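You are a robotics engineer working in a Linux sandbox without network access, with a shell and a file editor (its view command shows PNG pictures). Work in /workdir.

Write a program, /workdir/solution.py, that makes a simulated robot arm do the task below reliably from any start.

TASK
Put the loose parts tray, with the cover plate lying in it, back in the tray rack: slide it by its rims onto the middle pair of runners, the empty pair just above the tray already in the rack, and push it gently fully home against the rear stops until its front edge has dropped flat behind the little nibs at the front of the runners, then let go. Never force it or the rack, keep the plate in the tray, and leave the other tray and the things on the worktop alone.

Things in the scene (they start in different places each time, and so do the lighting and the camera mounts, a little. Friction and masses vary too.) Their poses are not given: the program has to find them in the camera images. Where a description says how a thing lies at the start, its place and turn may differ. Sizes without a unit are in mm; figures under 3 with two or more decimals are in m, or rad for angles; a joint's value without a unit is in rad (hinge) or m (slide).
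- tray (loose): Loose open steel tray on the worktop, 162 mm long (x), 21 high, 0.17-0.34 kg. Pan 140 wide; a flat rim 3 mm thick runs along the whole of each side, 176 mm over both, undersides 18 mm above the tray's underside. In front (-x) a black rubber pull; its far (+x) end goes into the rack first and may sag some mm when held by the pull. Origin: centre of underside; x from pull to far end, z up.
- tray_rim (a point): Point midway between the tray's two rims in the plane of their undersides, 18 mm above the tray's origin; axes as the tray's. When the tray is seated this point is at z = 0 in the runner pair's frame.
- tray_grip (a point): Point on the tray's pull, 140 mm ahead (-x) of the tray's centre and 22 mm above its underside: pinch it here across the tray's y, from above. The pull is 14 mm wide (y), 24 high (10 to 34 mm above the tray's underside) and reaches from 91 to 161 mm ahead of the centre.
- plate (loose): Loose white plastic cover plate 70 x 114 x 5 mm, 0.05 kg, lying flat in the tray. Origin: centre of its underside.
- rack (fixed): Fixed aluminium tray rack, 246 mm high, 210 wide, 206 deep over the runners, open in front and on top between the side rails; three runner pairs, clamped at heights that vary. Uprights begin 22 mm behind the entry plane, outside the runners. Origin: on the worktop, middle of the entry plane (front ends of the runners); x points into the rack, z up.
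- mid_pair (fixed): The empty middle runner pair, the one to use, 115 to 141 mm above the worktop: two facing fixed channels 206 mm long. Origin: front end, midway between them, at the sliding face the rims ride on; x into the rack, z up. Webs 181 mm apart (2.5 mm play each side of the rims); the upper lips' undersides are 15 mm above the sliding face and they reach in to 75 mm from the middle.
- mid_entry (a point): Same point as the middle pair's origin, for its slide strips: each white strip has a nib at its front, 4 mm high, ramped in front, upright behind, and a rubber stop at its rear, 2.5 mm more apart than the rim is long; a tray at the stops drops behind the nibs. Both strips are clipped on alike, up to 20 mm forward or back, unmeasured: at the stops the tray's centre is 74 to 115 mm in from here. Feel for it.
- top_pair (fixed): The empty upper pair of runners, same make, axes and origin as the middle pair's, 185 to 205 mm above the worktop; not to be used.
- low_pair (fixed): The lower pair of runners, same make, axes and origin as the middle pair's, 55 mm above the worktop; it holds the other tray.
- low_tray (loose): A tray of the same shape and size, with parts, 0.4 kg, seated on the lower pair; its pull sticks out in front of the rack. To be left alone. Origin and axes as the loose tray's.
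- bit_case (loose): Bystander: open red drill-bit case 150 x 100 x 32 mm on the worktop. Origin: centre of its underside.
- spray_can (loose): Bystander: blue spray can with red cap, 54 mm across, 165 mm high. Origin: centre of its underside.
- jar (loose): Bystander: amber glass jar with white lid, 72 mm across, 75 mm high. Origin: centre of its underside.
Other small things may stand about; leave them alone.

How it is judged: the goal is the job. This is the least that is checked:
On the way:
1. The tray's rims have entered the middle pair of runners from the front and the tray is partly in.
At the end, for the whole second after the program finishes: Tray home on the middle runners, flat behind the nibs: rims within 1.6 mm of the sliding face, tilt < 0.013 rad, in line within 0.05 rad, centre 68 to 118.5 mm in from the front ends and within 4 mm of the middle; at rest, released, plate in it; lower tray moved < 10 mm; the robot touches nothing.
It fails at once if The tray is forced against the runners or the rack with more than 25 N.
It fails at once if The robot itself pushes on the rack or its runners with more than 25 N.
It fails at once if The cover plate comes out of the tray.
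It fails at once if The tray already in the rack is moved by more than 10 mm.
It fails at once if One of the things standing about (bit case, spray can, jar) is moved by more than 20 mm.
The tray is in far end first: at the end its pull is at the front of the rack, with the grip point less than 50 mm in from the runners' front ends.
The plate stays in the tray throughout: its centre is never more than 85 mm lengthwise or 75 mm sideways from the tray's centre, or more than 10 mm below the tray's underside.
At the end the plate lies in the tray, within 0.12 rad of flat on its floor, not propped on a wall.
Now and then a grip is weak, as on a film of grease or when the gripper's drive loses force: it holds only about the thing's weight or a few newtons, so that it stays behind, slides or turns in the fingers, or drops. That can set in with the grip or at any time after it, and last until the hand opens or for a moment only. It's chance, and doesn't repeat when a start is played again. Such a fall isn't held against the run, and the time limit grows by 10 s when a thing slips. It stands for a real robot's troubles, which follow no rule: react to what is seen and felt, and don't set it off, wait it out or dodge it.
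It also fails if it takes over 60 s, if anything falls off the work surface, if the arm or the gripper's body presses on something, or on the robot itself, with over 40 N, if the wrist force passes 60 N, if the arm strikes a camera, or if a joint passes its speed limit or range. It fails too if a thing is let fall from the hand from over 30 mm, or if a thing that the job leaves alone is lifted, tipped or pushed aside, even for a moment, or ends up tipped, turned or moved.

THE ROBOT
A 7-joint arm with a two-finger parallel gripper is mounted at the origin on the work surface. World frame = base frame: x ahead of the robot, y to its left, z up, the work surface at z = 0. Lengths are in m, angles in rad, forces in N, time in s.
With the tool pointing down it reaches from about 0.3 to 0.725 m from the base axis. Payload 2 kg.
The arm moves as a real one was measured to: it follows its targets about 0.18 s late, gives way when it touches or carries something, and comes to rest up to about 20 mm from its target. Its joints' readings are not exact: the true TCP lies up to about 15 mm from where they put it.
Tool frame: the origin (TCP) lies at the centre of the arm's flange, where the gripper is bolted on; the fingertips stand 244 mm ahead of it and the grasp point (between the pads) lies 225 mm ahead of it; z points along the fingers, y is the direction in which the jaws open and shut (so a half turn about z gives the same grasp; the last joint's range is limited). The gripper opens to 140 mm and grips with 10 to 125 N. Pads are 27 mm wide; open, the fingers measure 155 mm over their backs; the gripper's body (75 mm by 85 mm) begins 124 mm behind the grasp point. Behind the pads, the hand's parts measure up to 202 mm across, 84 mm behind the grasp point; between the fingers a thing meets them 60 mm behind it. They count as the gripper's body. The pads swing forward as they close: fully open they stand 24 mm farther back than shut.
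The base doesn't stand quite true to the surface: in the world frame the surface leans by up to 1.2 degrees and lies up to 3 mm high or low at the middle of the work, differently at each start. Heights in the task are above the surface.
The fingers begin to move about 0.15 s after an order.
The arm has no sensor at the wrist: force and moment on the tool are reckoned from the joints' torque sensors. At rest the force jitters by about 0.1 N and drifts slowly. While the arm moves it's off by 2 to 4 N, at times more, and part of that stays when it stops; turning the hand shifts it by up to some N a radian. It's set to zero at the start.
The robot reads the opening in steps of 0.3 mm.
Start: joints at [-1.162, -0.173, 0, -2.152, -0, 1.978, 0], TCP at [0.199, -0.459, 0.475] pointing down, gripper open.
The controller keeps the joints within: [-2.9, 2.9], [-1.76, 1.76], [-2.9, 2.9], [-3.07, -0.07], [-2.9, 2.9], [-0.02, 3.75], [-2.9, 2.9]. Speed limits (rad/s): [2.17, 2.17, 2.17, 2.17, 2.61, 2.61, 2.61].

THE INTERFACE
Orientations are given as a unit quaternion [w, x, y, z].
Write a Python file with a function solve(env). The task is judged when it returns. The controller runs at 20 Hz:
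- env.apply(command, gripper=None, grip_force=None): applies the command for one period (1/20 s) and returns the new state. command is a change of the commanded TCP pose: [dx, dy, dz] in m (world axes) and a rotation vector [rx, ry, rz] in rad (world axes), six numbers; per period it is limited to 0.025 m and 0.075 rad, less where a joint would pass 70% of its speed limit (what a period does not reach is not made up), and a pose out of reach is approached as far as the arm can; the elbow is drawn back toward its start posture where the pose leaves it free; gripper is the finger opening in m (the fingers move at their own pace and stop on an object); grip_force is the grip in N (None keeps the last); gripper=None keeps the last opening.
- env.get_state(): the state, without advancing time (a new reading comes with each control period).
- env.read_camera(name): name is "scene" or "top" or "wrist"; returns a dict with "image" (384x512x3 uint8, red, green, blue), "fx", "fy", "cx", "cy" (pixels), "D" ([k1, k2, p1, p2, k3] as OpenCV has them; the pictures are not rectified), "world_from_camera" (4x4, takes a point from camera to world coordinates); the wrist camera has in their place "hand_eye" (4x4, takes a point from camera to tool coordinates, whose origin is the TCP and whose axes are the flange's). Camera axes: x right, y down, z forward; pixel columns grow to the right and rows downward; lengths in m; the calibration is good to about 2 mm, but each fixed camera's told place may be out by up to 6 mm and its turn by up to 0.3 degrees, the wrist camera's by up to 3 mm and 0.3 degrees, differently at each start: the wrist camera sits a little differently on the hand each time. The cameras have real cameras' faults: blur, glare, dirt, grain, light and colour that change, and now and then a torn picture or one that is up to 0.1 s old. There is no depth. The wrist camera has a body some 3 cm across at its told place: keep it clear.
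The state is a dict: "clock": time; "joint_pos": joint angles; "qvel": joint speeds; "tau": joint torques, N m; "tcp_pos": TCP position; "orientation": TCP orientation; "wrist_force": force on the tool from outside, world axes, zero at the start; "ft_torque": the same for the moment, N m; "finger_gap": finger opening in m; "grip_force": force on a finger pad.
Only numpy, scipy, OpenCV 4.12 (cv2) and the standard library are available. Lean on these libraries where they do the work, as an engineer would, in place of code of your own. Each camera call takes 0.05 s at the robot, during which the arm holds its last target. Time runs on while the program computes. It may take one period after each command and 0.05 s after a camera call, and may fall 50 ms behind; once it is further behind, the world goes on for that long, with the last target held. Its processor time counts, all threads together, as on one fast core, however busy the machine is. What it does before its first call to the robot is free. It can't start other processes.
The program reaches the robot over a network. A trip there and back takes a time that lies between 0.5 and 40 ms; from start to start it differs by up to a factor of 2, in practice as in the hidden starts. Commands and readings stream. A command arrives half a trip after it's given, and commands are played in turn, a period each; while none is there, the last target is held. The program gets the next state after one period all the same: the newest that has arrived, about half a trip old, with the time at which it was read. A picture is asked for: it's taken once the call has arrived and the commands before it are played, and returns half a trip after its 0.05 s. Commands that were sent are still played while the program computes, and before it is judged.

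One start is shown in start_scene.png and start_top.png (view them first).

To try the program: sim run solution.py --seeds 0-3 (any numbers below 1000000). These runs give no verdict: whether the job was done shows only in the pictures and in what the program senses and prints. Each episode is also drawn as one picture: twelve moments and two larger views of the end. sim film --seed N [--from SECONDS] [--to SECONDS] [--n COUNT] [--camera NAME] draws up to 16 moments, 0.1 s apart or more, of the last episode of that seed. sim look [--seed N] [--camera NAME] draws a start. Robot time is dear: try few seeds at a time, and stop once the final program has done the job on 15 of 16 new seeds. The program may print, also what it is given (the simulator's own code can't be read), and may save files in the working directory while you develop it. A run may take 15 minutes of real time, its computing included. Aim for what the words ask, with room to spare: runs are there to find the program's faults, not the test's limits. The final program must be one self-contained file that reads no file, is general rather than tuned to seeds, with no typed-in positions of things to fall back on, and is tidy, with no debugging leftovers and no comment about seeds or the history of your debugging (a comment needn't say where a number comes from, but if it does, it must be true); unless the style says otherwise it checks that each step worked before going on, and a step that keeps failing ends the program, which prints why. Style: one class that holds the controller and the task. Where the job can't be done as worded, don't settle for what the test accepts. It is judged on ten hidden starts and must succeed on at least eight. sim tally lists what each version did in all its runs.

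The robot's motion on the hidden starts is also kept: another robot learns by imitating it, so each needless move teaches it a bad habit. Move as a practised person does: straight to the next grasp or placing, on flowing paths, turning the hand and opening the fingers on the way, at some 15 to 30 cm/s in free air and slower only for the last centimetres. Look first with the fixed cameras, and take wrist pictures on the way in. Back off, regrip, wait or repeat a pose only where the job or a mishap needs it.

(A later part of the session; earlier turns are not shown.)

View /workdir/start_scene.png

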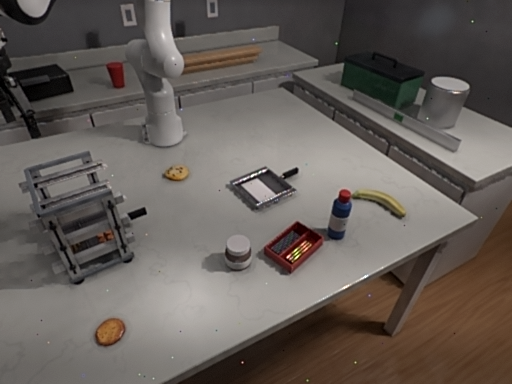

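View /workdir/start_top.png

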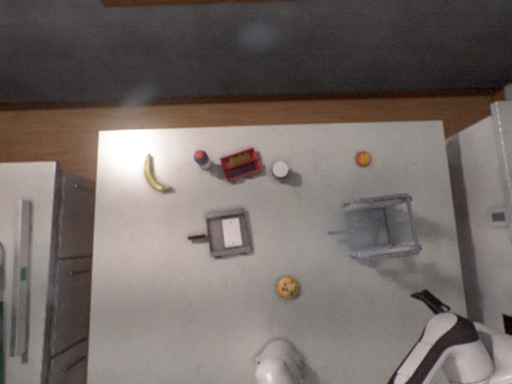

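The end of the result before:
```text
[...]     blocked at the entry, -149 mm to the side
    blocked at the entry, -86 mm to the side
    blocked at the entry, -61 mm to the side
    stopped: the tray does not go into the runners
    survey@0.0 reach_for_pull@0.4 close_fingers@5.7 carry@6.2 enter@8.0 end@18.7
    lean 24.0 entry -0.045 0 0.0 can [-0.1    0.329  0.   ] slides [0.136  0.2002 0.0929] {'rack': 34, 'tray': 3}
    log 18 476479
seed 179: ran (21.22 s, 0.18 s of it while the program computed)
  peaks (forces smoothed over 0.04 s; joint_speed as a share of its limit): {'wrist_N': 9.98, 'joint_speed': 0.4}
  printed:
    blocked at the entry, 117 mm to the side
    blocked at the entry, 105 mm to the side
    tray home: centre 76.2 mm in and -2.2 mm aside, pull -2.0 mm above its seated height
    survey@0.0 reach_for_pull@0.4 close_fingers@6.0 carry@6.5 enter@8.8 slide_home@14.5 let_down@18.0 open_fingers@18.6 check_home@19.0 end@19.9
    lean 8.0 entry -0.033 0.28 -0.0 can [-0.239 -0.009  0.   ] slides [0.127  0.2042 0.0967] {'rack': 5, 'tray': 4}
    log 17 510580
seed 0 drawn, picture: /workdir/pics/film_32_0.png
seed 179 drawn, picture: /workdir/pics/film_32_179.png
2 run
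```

```bash
cd /workdir && python3 dev/home.py 17; cp pics/o2.png pics/h.png; python3 dev/show.py 17 >/dev/null; cp pics/o.png pics/o17.png; python3 dev/show.py 18 3 10.3 | head -70
```

View /workdir/pics/o2.png

View /workdir/pics/o.png

View /workdir/pics/o17.png

```text
17 left [0.8 1.3 3.9] | tray 0.44 [0.8 1.3 4.1] | rack 0.41 [76.1 -2.   1.9  3.1 10.6] | wide 0.49 [-1.5 -2.  -4.3]
3.28 reach_for_pull rack m=0.35 s=  9.2 cpu=77 [ 13.1  -0.6  -4.2 -31.2  22.    1.9] [137.5 199.8  93.5]
3.62 reach_for_pull rack m=0.30 s= -1.0 cpu=68 [ 2.1 -0.4  0.7  2.8  6.3 -5.7] [137.  200.2  93.2]
3.62 reach_for_pull rack m=0.30 s=  1.3 cpu=110 [ 2.  -0.3  1.2  3.4 10.2 -6.2] [137.  200.2  93.2]
3.94 reach_for_pull rack m=0.31 s= -1.0 cpu=59 [ 2.  -1.  -1.6  4.2 -2.8 -3.5] [137.  201.   92.7]
3.94 reach_for_pull rack m=0.32 s=  3.8 cpu=72 [  2.9  -1.2  -2.8   5.4 -10.4  -1.7] [137.  201.   92.7]
4.27 reach_for_pull rack m=0.33 s= -1.0 cpu=52 [ 0.1 -1.1 -2.5 -5.6 -0.8 -2.3] [136.5 200.6  92.9]
4.27 reach_for_pull rack m=0.35 s=  3.9 cpu=55 [  2.1  -2.1  -5.1 -10.1  -6.3  -3.7] [136.5 200.6  92.9]
4.60 reach_for_pull tray m=0.34 s=  1.3 cpu=32 [-8.8 -0.  -3.6  2.3  1.4 -0.3] 
4.93 reach_for_pull tray m=0.27 s= -1.0 cpu=28 [-4.5  0.8 -3.3  3.6  2.9  8. ] 
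4.93 reach_for_pull tray m=0.35 s=  5.9 cpu=40 [-17.1   0.9   0.2   6.8   2.1   9.3] 
5.27 reach_for_pull tray m=0.37 s= -1.0 cpu=31 [ -0.4  -1.5   6.8  14.3   7.4 -10.1] 
5.27 reach_for_pull tray m=0.47 s=  5.7 cpu=52 [ -8.3  -2.8  11.5   9.6   2.1 -20.6] 
6.19 close_fingers  tray m=0.47 s=  8.6 cpu=24 [  1.1   1.3   2.9  11.1 -23.2  -2. ] 
6.52 carry          tray m=0.48 s=  0.7 cpu= 3 [-0.1 -0.  -0.7 -0.  -1.4  0.2] 
6.85 carry          tray m=0.41 s= -1.0 cpu= 7 [ 0.5 -0.1 -0.2  0.5 -4.2 -0.3] 
6.85 carry          tray m=0.43 s=  1.7 cpu=38 [  0.9  -0.1  -1.    1.  -14.1  -0.5] 
7.18 carry          tray m=0.39 s= -1.0 cpu= 8 [ 0.3 -0.1 -0.4  0.1 -2.1 -0.1] 
7.18 carry          tray m=0.41 s=  1.0 cpu=36 [  0.7  -0.1  -1.3   0.3 -13.3  -0.2] 
7.52 carry          tray m=0.39 s=  0.7 cpu= 8 [-0.  -0.1 -0.6  0.1  0.8 -0.1] 
7.84 carry          tray m=0.42 s=  0.6 cpu= 4 [ 0.2 -0.  -0.   0.2 -2.4 -0.1] 
7.84 carry          rack m=0.40 s=  0.1 cpu=16 [ 0.3  0.3  0.   0.1 -0.4 -1.1] [136.  200.2  92.9]
8.17 enter          tray m=0.43 s=  0.2 cpu= 8 [-0.1 -0.  -0.   0.2 -1.2  0. ] 
8.17 enter          rack m=0.00 s= -1.0 cpu= 5 [ 0.  0. -0. -0.  0.  0.] [136.  200.2  92.9]
8.45 enter          tray m=0.44 s=  0.3 cpu= 4 [-0.1  0.   0.1  0.1 -1.7  0.1] 
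8.45 enter          rack m=0.34 s=  1.3 cpu=17 [ 2.1 -0.8 -0.4  1.3  2.1 -1.6] [136.  200.2  92.9]
8.73 enter          tray m=0.45 s=  0.4 cpu= 6 [-0.   0.   0.2  0.2 -2.   0.1] 
8.73 enter          rack m=0.43 s=  0.2 cpu=20 [ 0.8  0.2 -0.4  0.3  0.7 -0.9] [136.  200.2  92.9]
9.02 enter          tray m=0.45 s=  0.1 cpu= 8 [-0.1  0.  -0.   0.  -1.   0.1] 
9.02 enter          rack m=0.40 s=  0.1 cpu=16 [ 0.   0.4  0.  -0.1  0.2  0. ] [136.  200.2  92.9]
9.29 enter          tray m=0.45 s=  1.4 cpu= 4 [-0.1 -0.3  0.   0.  -0.7 -0.7] 
9.29 enter          rack m=0.34 s=  0.2 cpu=17 [-0.  -0.1 -0.5  1.7  0.3 -0.3] [136.  200.2  92.9]
9.97 enter          tray m=0.44 s=  0.3 cpu= 8 [-0.1  0.1 -0.4  0.1  0.7  0.1] 
9.97 enter          rack m=0.29 s=  0.1 cpu=20 [-0.2  0.2 -0.2  0.4 -0.3 -0.3] [136.  200.2  92.9]
10.20 enter          tray m=0.45 s=  0.1 cpu= 4 [ 0.   0.1  0.1 -0.1 -0.8  0.2] 
10.20 enter          rack m=0.36 s=  0.0 cpu=16 [ 0.1  0.2  0.   0.6  0.2 -0.5] [136.  200.2  92.9]
10.48 enter          tray m=0.46 s=  0.0 cpu= 8 [-0.   0.   0.  -0.  -0.6  0.1] 
10.48 enter          rack m=0.38 s=  0.1 cpu=12 [ 0.3 -0.1 -0.  -0.6 -0.3 -0.7] [136.  200.2  92.9]
10.77 enter          tray m=0.46 s=  0.0 cpu= 4 [ 0.   0.  -0.   0.  -0.2  0.1] 
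10.77 enter          rack m=0.39 s=  0.3 cpu=15 [ 0.9 -0.3 -0.3  0.2  0.2 -1. ] [136.  200.2  92.9]
11.04 enter          tray m=0.45 s=  0.1 cpu= 4 [ 0.   0.  -0.1 -0.   0.3  0.1] 
11.04 enter          rack m=0.34 s=  0.1 cpu=16 [ 0.7 -0.3 -0.4  0.   0.4 -0.8] [136.  200.2  92.9]
11.32 enter          tray m=0.45 s=  0.0 cpu= 8 [-0.   0.  -0.  -0.  -0.2  0. ] 
11.32 enter          rack m=0.41 s=  0.7 cpu=20 [-0.8  0.3  0.3 -1.5 -1.9 -1.1] [136.  200.2  92.9]
12.15 enter          tray m=0.45 s=  0.5 cpu= 4 [-0.2  0.  -0.5 -0.2  1.7  0.1] 
12.15 enter          rack m=0.34 s=  1.1 cpu=16 [-0.7  0.5  0.4 -2.5 -2.3  0.1] [136.  200.2  92.9]
12.38 enter          tray m=0.46 s=  0.2 cpu= 4 [-0.  -0.1 -0.2 -0.1  0.8 -0.2] 
12.38 enter          rack m=0.42 s=  0.4 cpu=16 [-0.1  0.4  0.5 -1.3 -0.4 -0.6] [136.  200.2  92.9]
12.67 enter          tray m=0.45 s=  0.7 cpu= 4 [-0.2 -0.1 -0.5 -0.2  2.1 -0.2] 
12.67 enter          rack m=0.32 s=  0.2 cpu=22 [ 0.4 -0.2 -0.6  0.3  0.5 -1.1] [136.  200.2  92.9]
12.94 enter          tray m=0.45 s=  0.2 cpu= 4 [-0.1 -0.  -0.3 -0.2  1.  -0.1] 
12.94 enter          rack m=0.33 s=  0.4 cpu=12 [ 0.4 -0.4 -0.3  1.2  0.6 -0.5] [136.  200.2  92.9]
13.22 enter          tray m=0.43 s=  0.6 cpu= 8 [-0.  -0.2 -0.1 -0.2  0.6 -0.5] 
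13.22 enter          rack m=0.30 s=  1.3 cpu=28 [ 0.1  0.6  0.5 -3.8 -1.3 -0.6] [136.  200.2  92.9]
13.90 enter          tray m=0.44 s=  0.4 cpu= 4 [ 0.2  0.1  0.3  0.  -1.7  0.1] 
13.90 enter          rack m=0.34 s=  0.5 cpu=16 [-0.7  0.1 -0.2 -1.1 -1.9 -1. ] [136.  200.2  92.9]
14.13 enter          tray m=0.45 s=  0.5 cpu= 6 [ 0.1  0.1  0.5  0.  -1.7  0.2] 
14.13 enter          rack m=0.38 s=  0.2 cpu=16 [ 0.6 -0.  -0.3 -0.6  1.   0.2] [136.  200.2  92.9]
14.42 enter          tray m=0.46 s=  0.0 cpu= 4 [-0.   0.  -0.1 -0.1  0.4  0. ] 
14.42 enter          rack m=0.32 s=  0.1 cpu=16 [-0.1 -0.2 -0.1  0.4 -0.3 -0.5] [136.  200.2  92.9]
14.69 enter          tray m=0.46 s=  0.1 cpu= 4 [ 0.1  0.   0.2 -0.1 -0.5  0.1] 
14.69 enter          rack m=0.30 s=  0.3 cpu=22 [ 0.7 -0.2 -0.8  0.   1.1 -1.2] [136.  200.2  92.9]
14.97 enter          tray m=0.46 s=  0.1 cpu= 4 [ 0.   0.   0.2 -0.1 -0.8  0.1] 
14.97 enter          rack m=0.37 s=  0.1 cpu=17 [-0.2 -0.  -0.  -0.5 -0.5 -1. ] [136.  200.2  92.9]
15.25 enter          tray m=0.46 s=  0.1 cpu= 4 [ 0.   0.   0.2 -0.1 -0.5  0.1] 
15.25 enter          rack m=0.31 s=  0.3 cpu=16 [ 0.7 -0.3 -0.1  0.5  1.1 -0.4] [136.  200.2  92.9]
15.53 enter          tray m=0.46 s=  0.2 cpu= 8 [ 0.   0.   0.3 -0.1 -1.2  0.1] 
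15.53 enter          rack m=0.36 s=  0.1 cpu=16 [ 0.4 -0.2 -0.2 -0.1  0.6 -0.9] [136.  200.2  92.9]
15.82 enter          tray m=0.45 s=  0.2 cpu=10 [ 0.1 -0.   0.3  0.1 -1.1 -0. ] 
15.82 enter          rack m=0.26 s= -1.0 cpu=19 [-0.1 -0.1  0.1 -0.7 -0.3 -0.5] [136.  200.2  92.9]
16.54 enter          tray m=0.43 s=  0.1 cpu= 4 [-0.1  0.   0.1  0.1  0.6  0.1]
```

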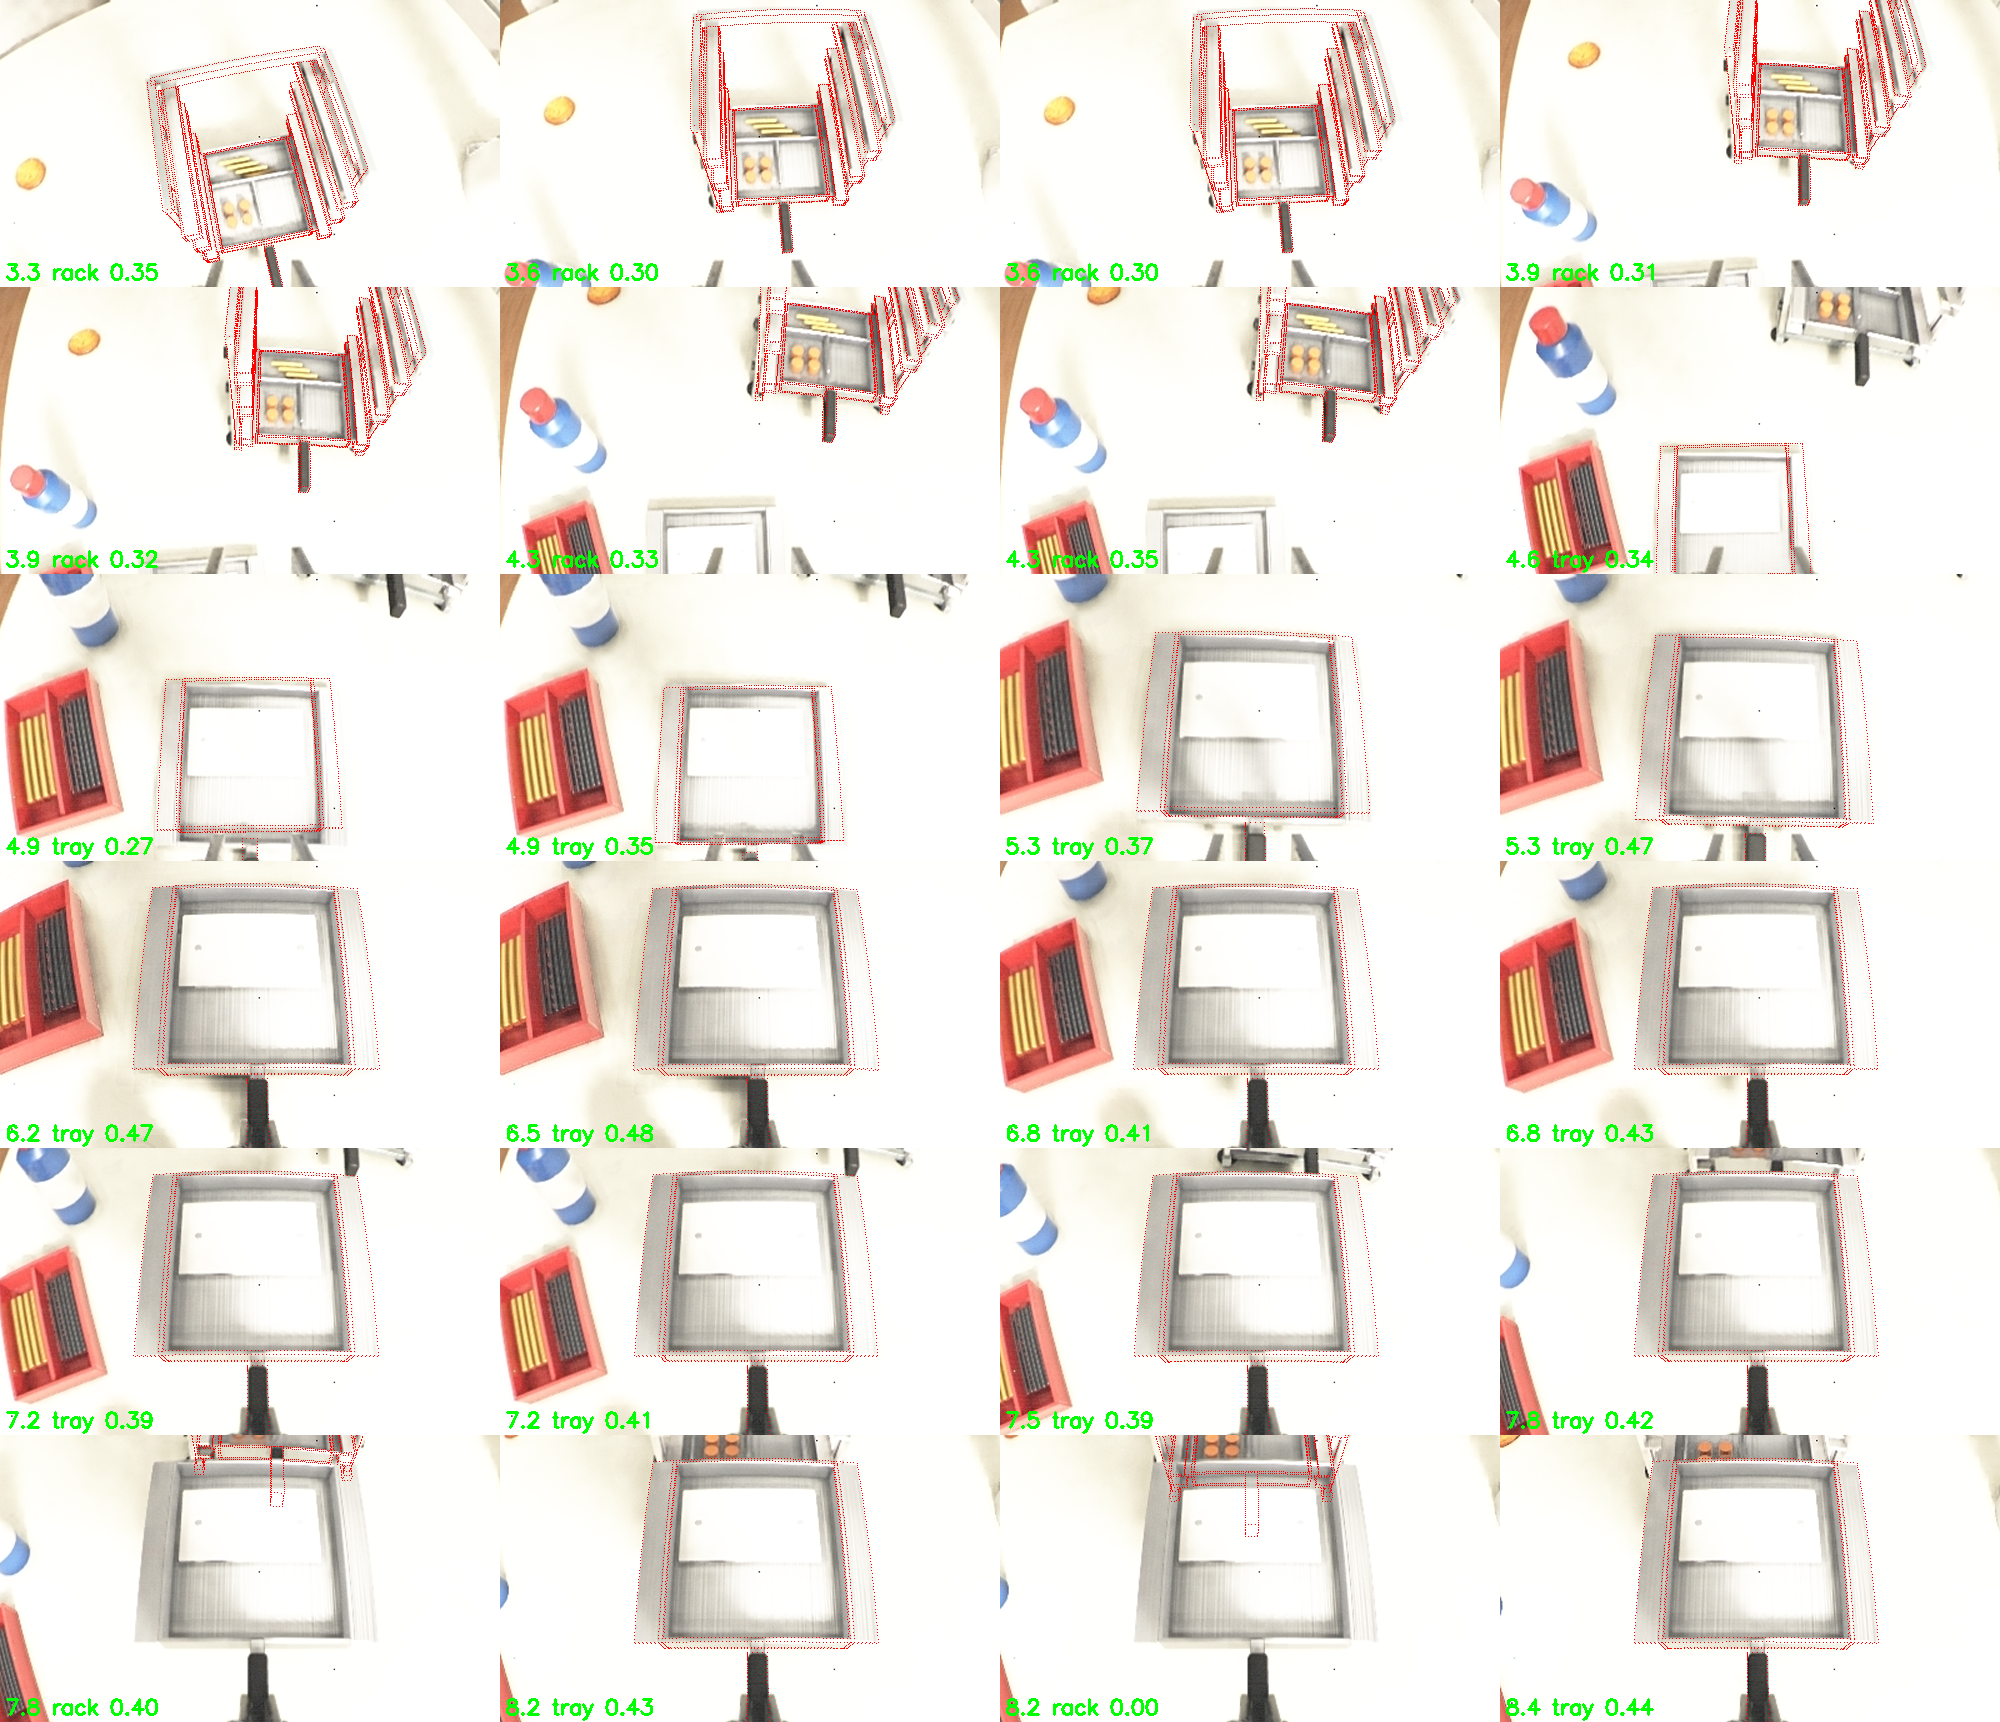

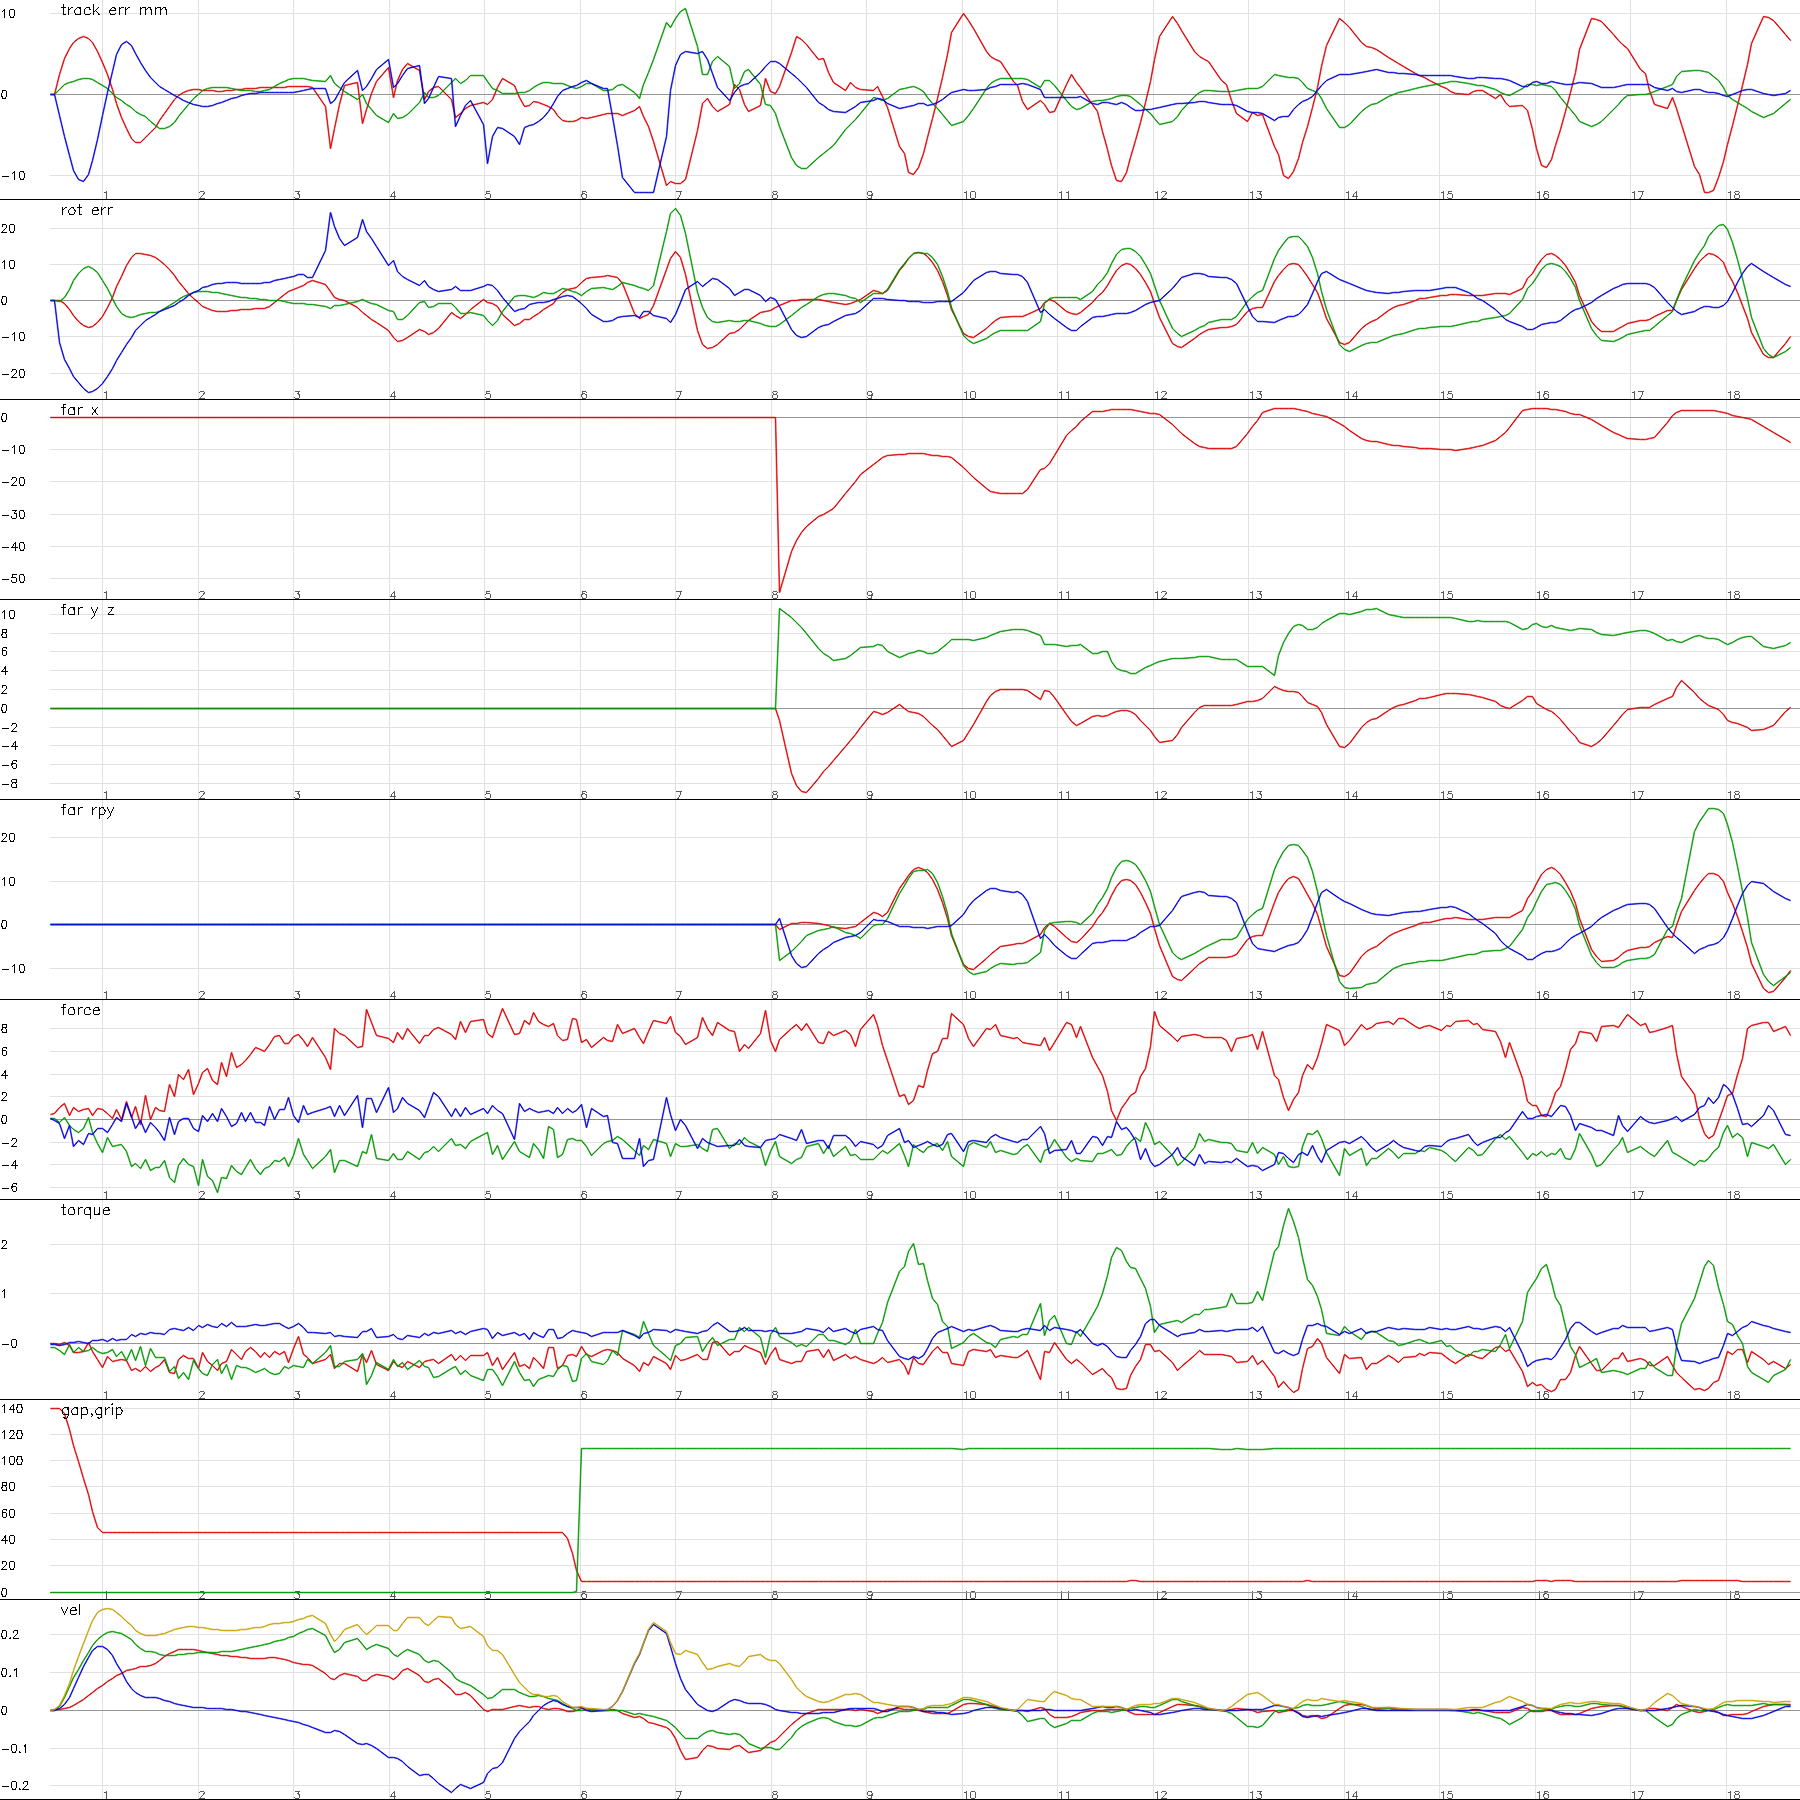

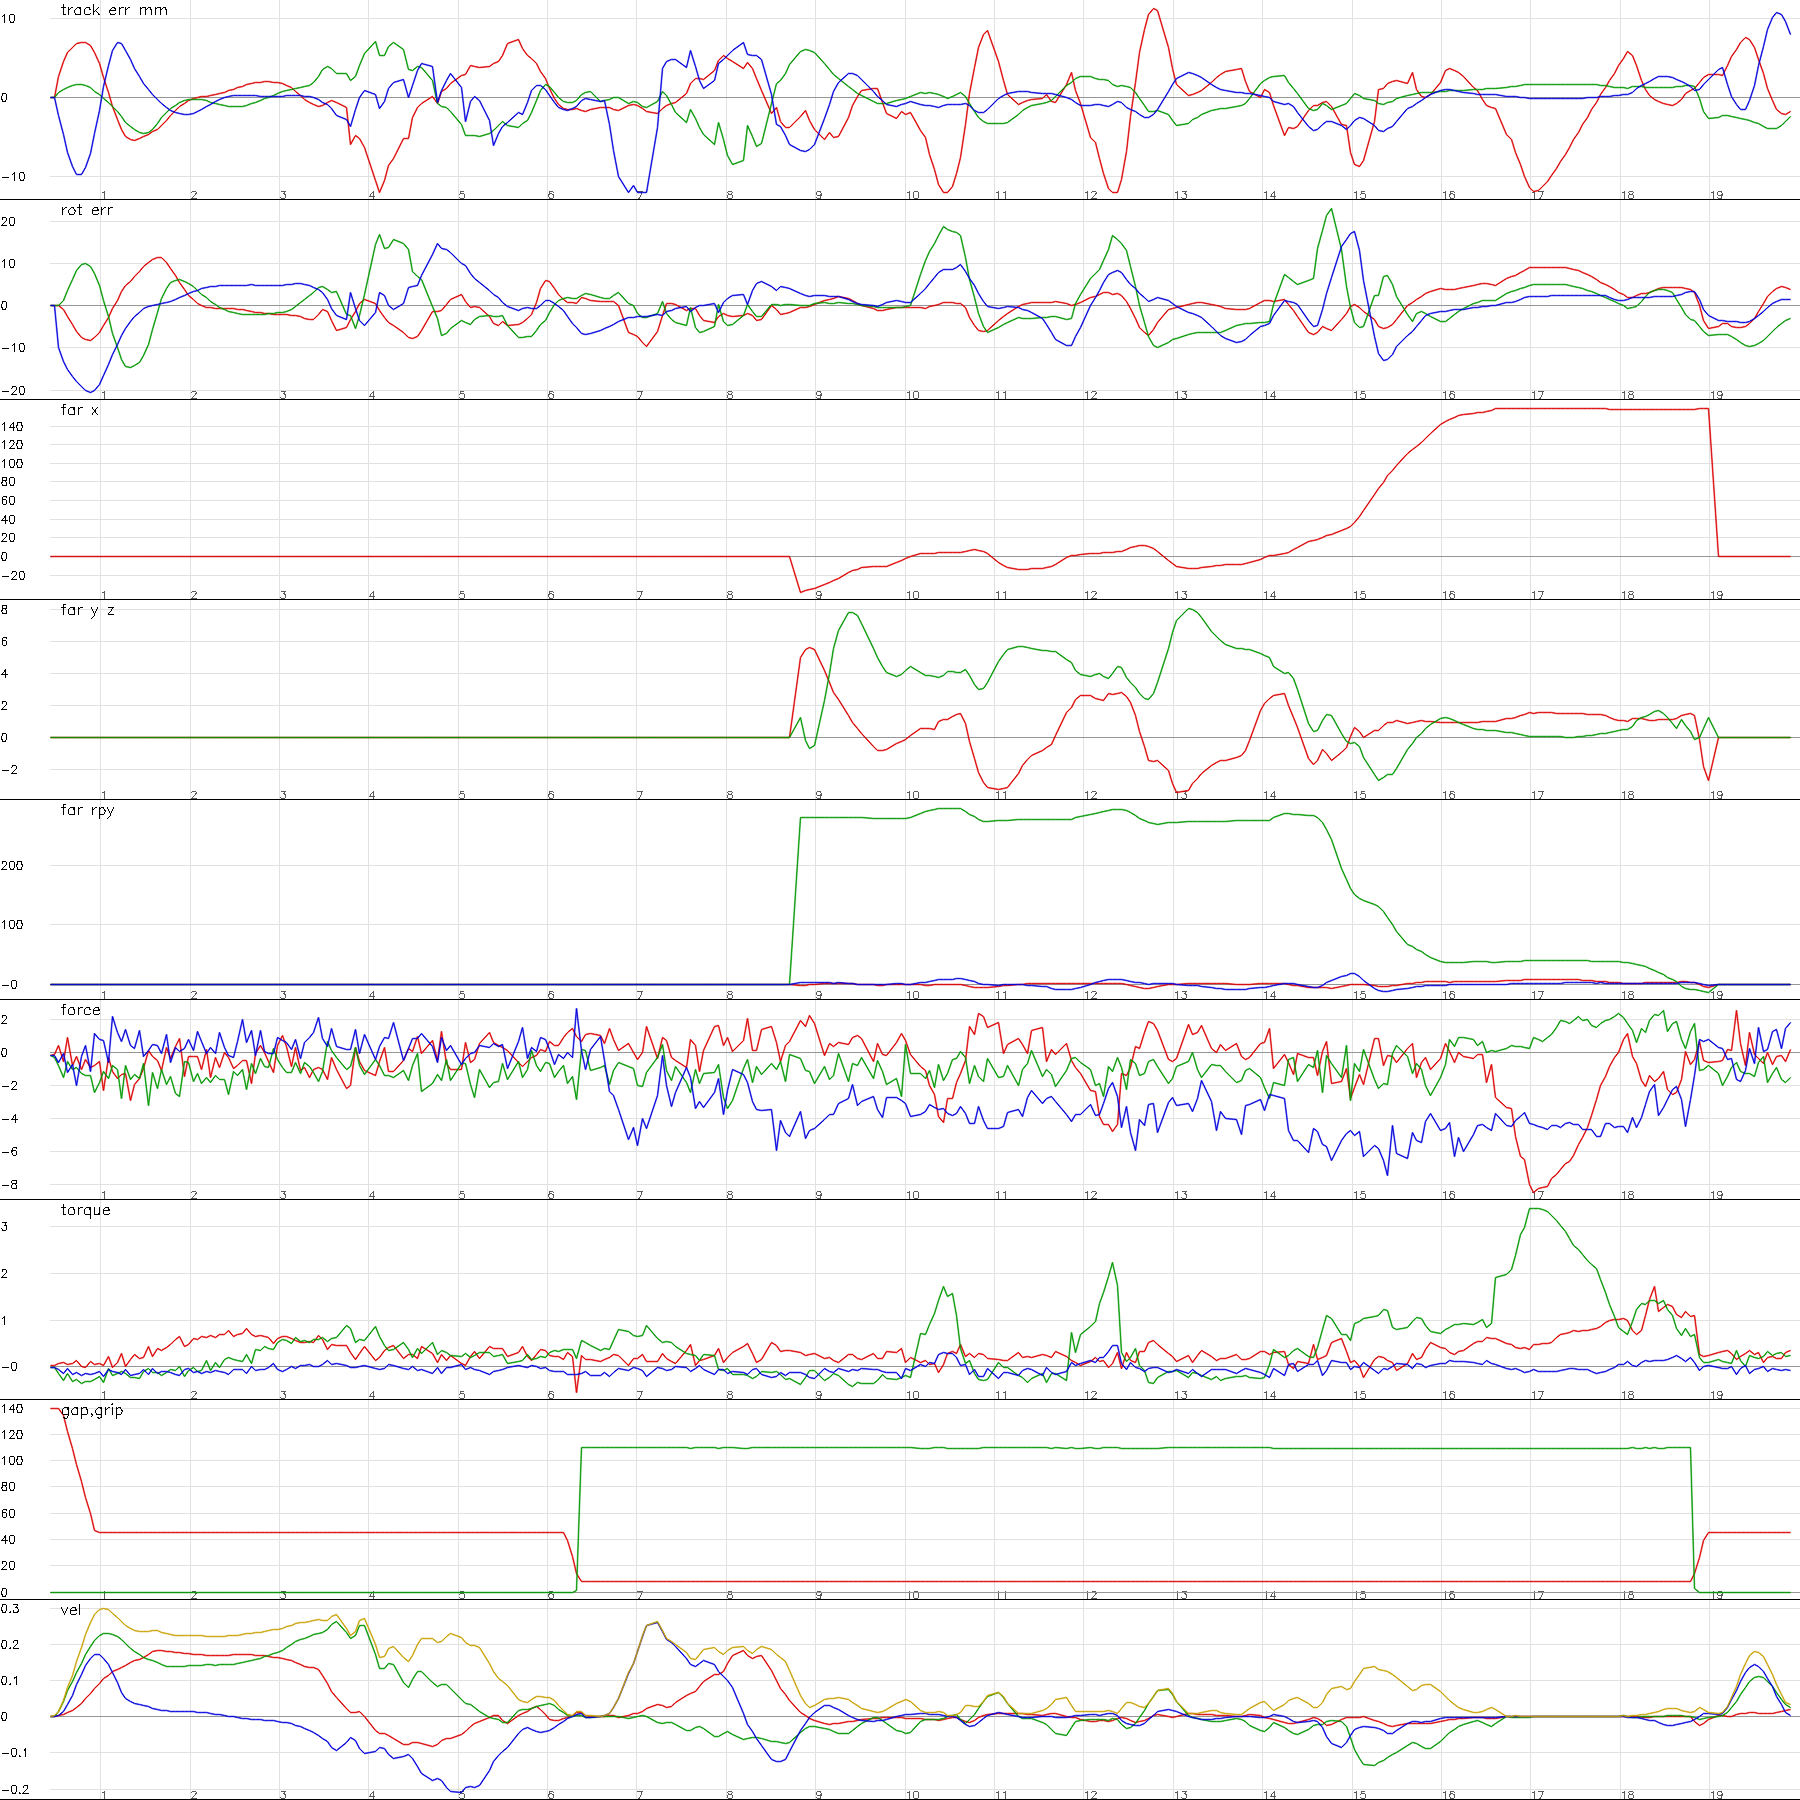

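```bash
cd /workdir && cat > /tmp/g.py <<'E'
import sys; sys.path[:0]=['dev','.']
from show import *
D=load(18); F=[f for f in D['fits'] if f['name']=='rack' and f['phase']=='reach_for_pull']; rows=[]
for f in (F[0],F[1],F[3]):
    im=D['pics'][f['pic']]['image']; x=100 if f is F[0] else 190
    c=im[:240,x:x+280]; print(np.percentile(im.reshape(-1,3),[10,30,50,70,90],axis=0).T)
    e=np.clip((c.astype(float)-215)*6.3,0,255).astype(np.uint8)
    rows.append(np.vstack([cv2.resize(e,None,fx=2.3,fy=2.3,interpolation=cv2.INTER_CUBIC)[:552,:644],ov(D,f,2.3,(x,0,280,240))[:552,:644]]))
cv2.imwrite('pics/o2.png',np.hstack(rows)[...,::-1])
E
python3 /tmp/g.py
```

View /workdir/pics/o2.png

```text
[[107. 229. 254. 255. 255.]
 [104. 216. 253. 255. 255.]
 [ 95. 200. 247. 254. 255.]]
[[110. 223. 253. 255. 255.]
 [105. 182. 251. 255. 255.]
 [ 95. 158. 242. 254. 255.]]
[[112. 223. 253. 255. 255.]
 [105. 179. 251. 255. 255.]
 [ 95. 142. 242. 254. 255.]]
```

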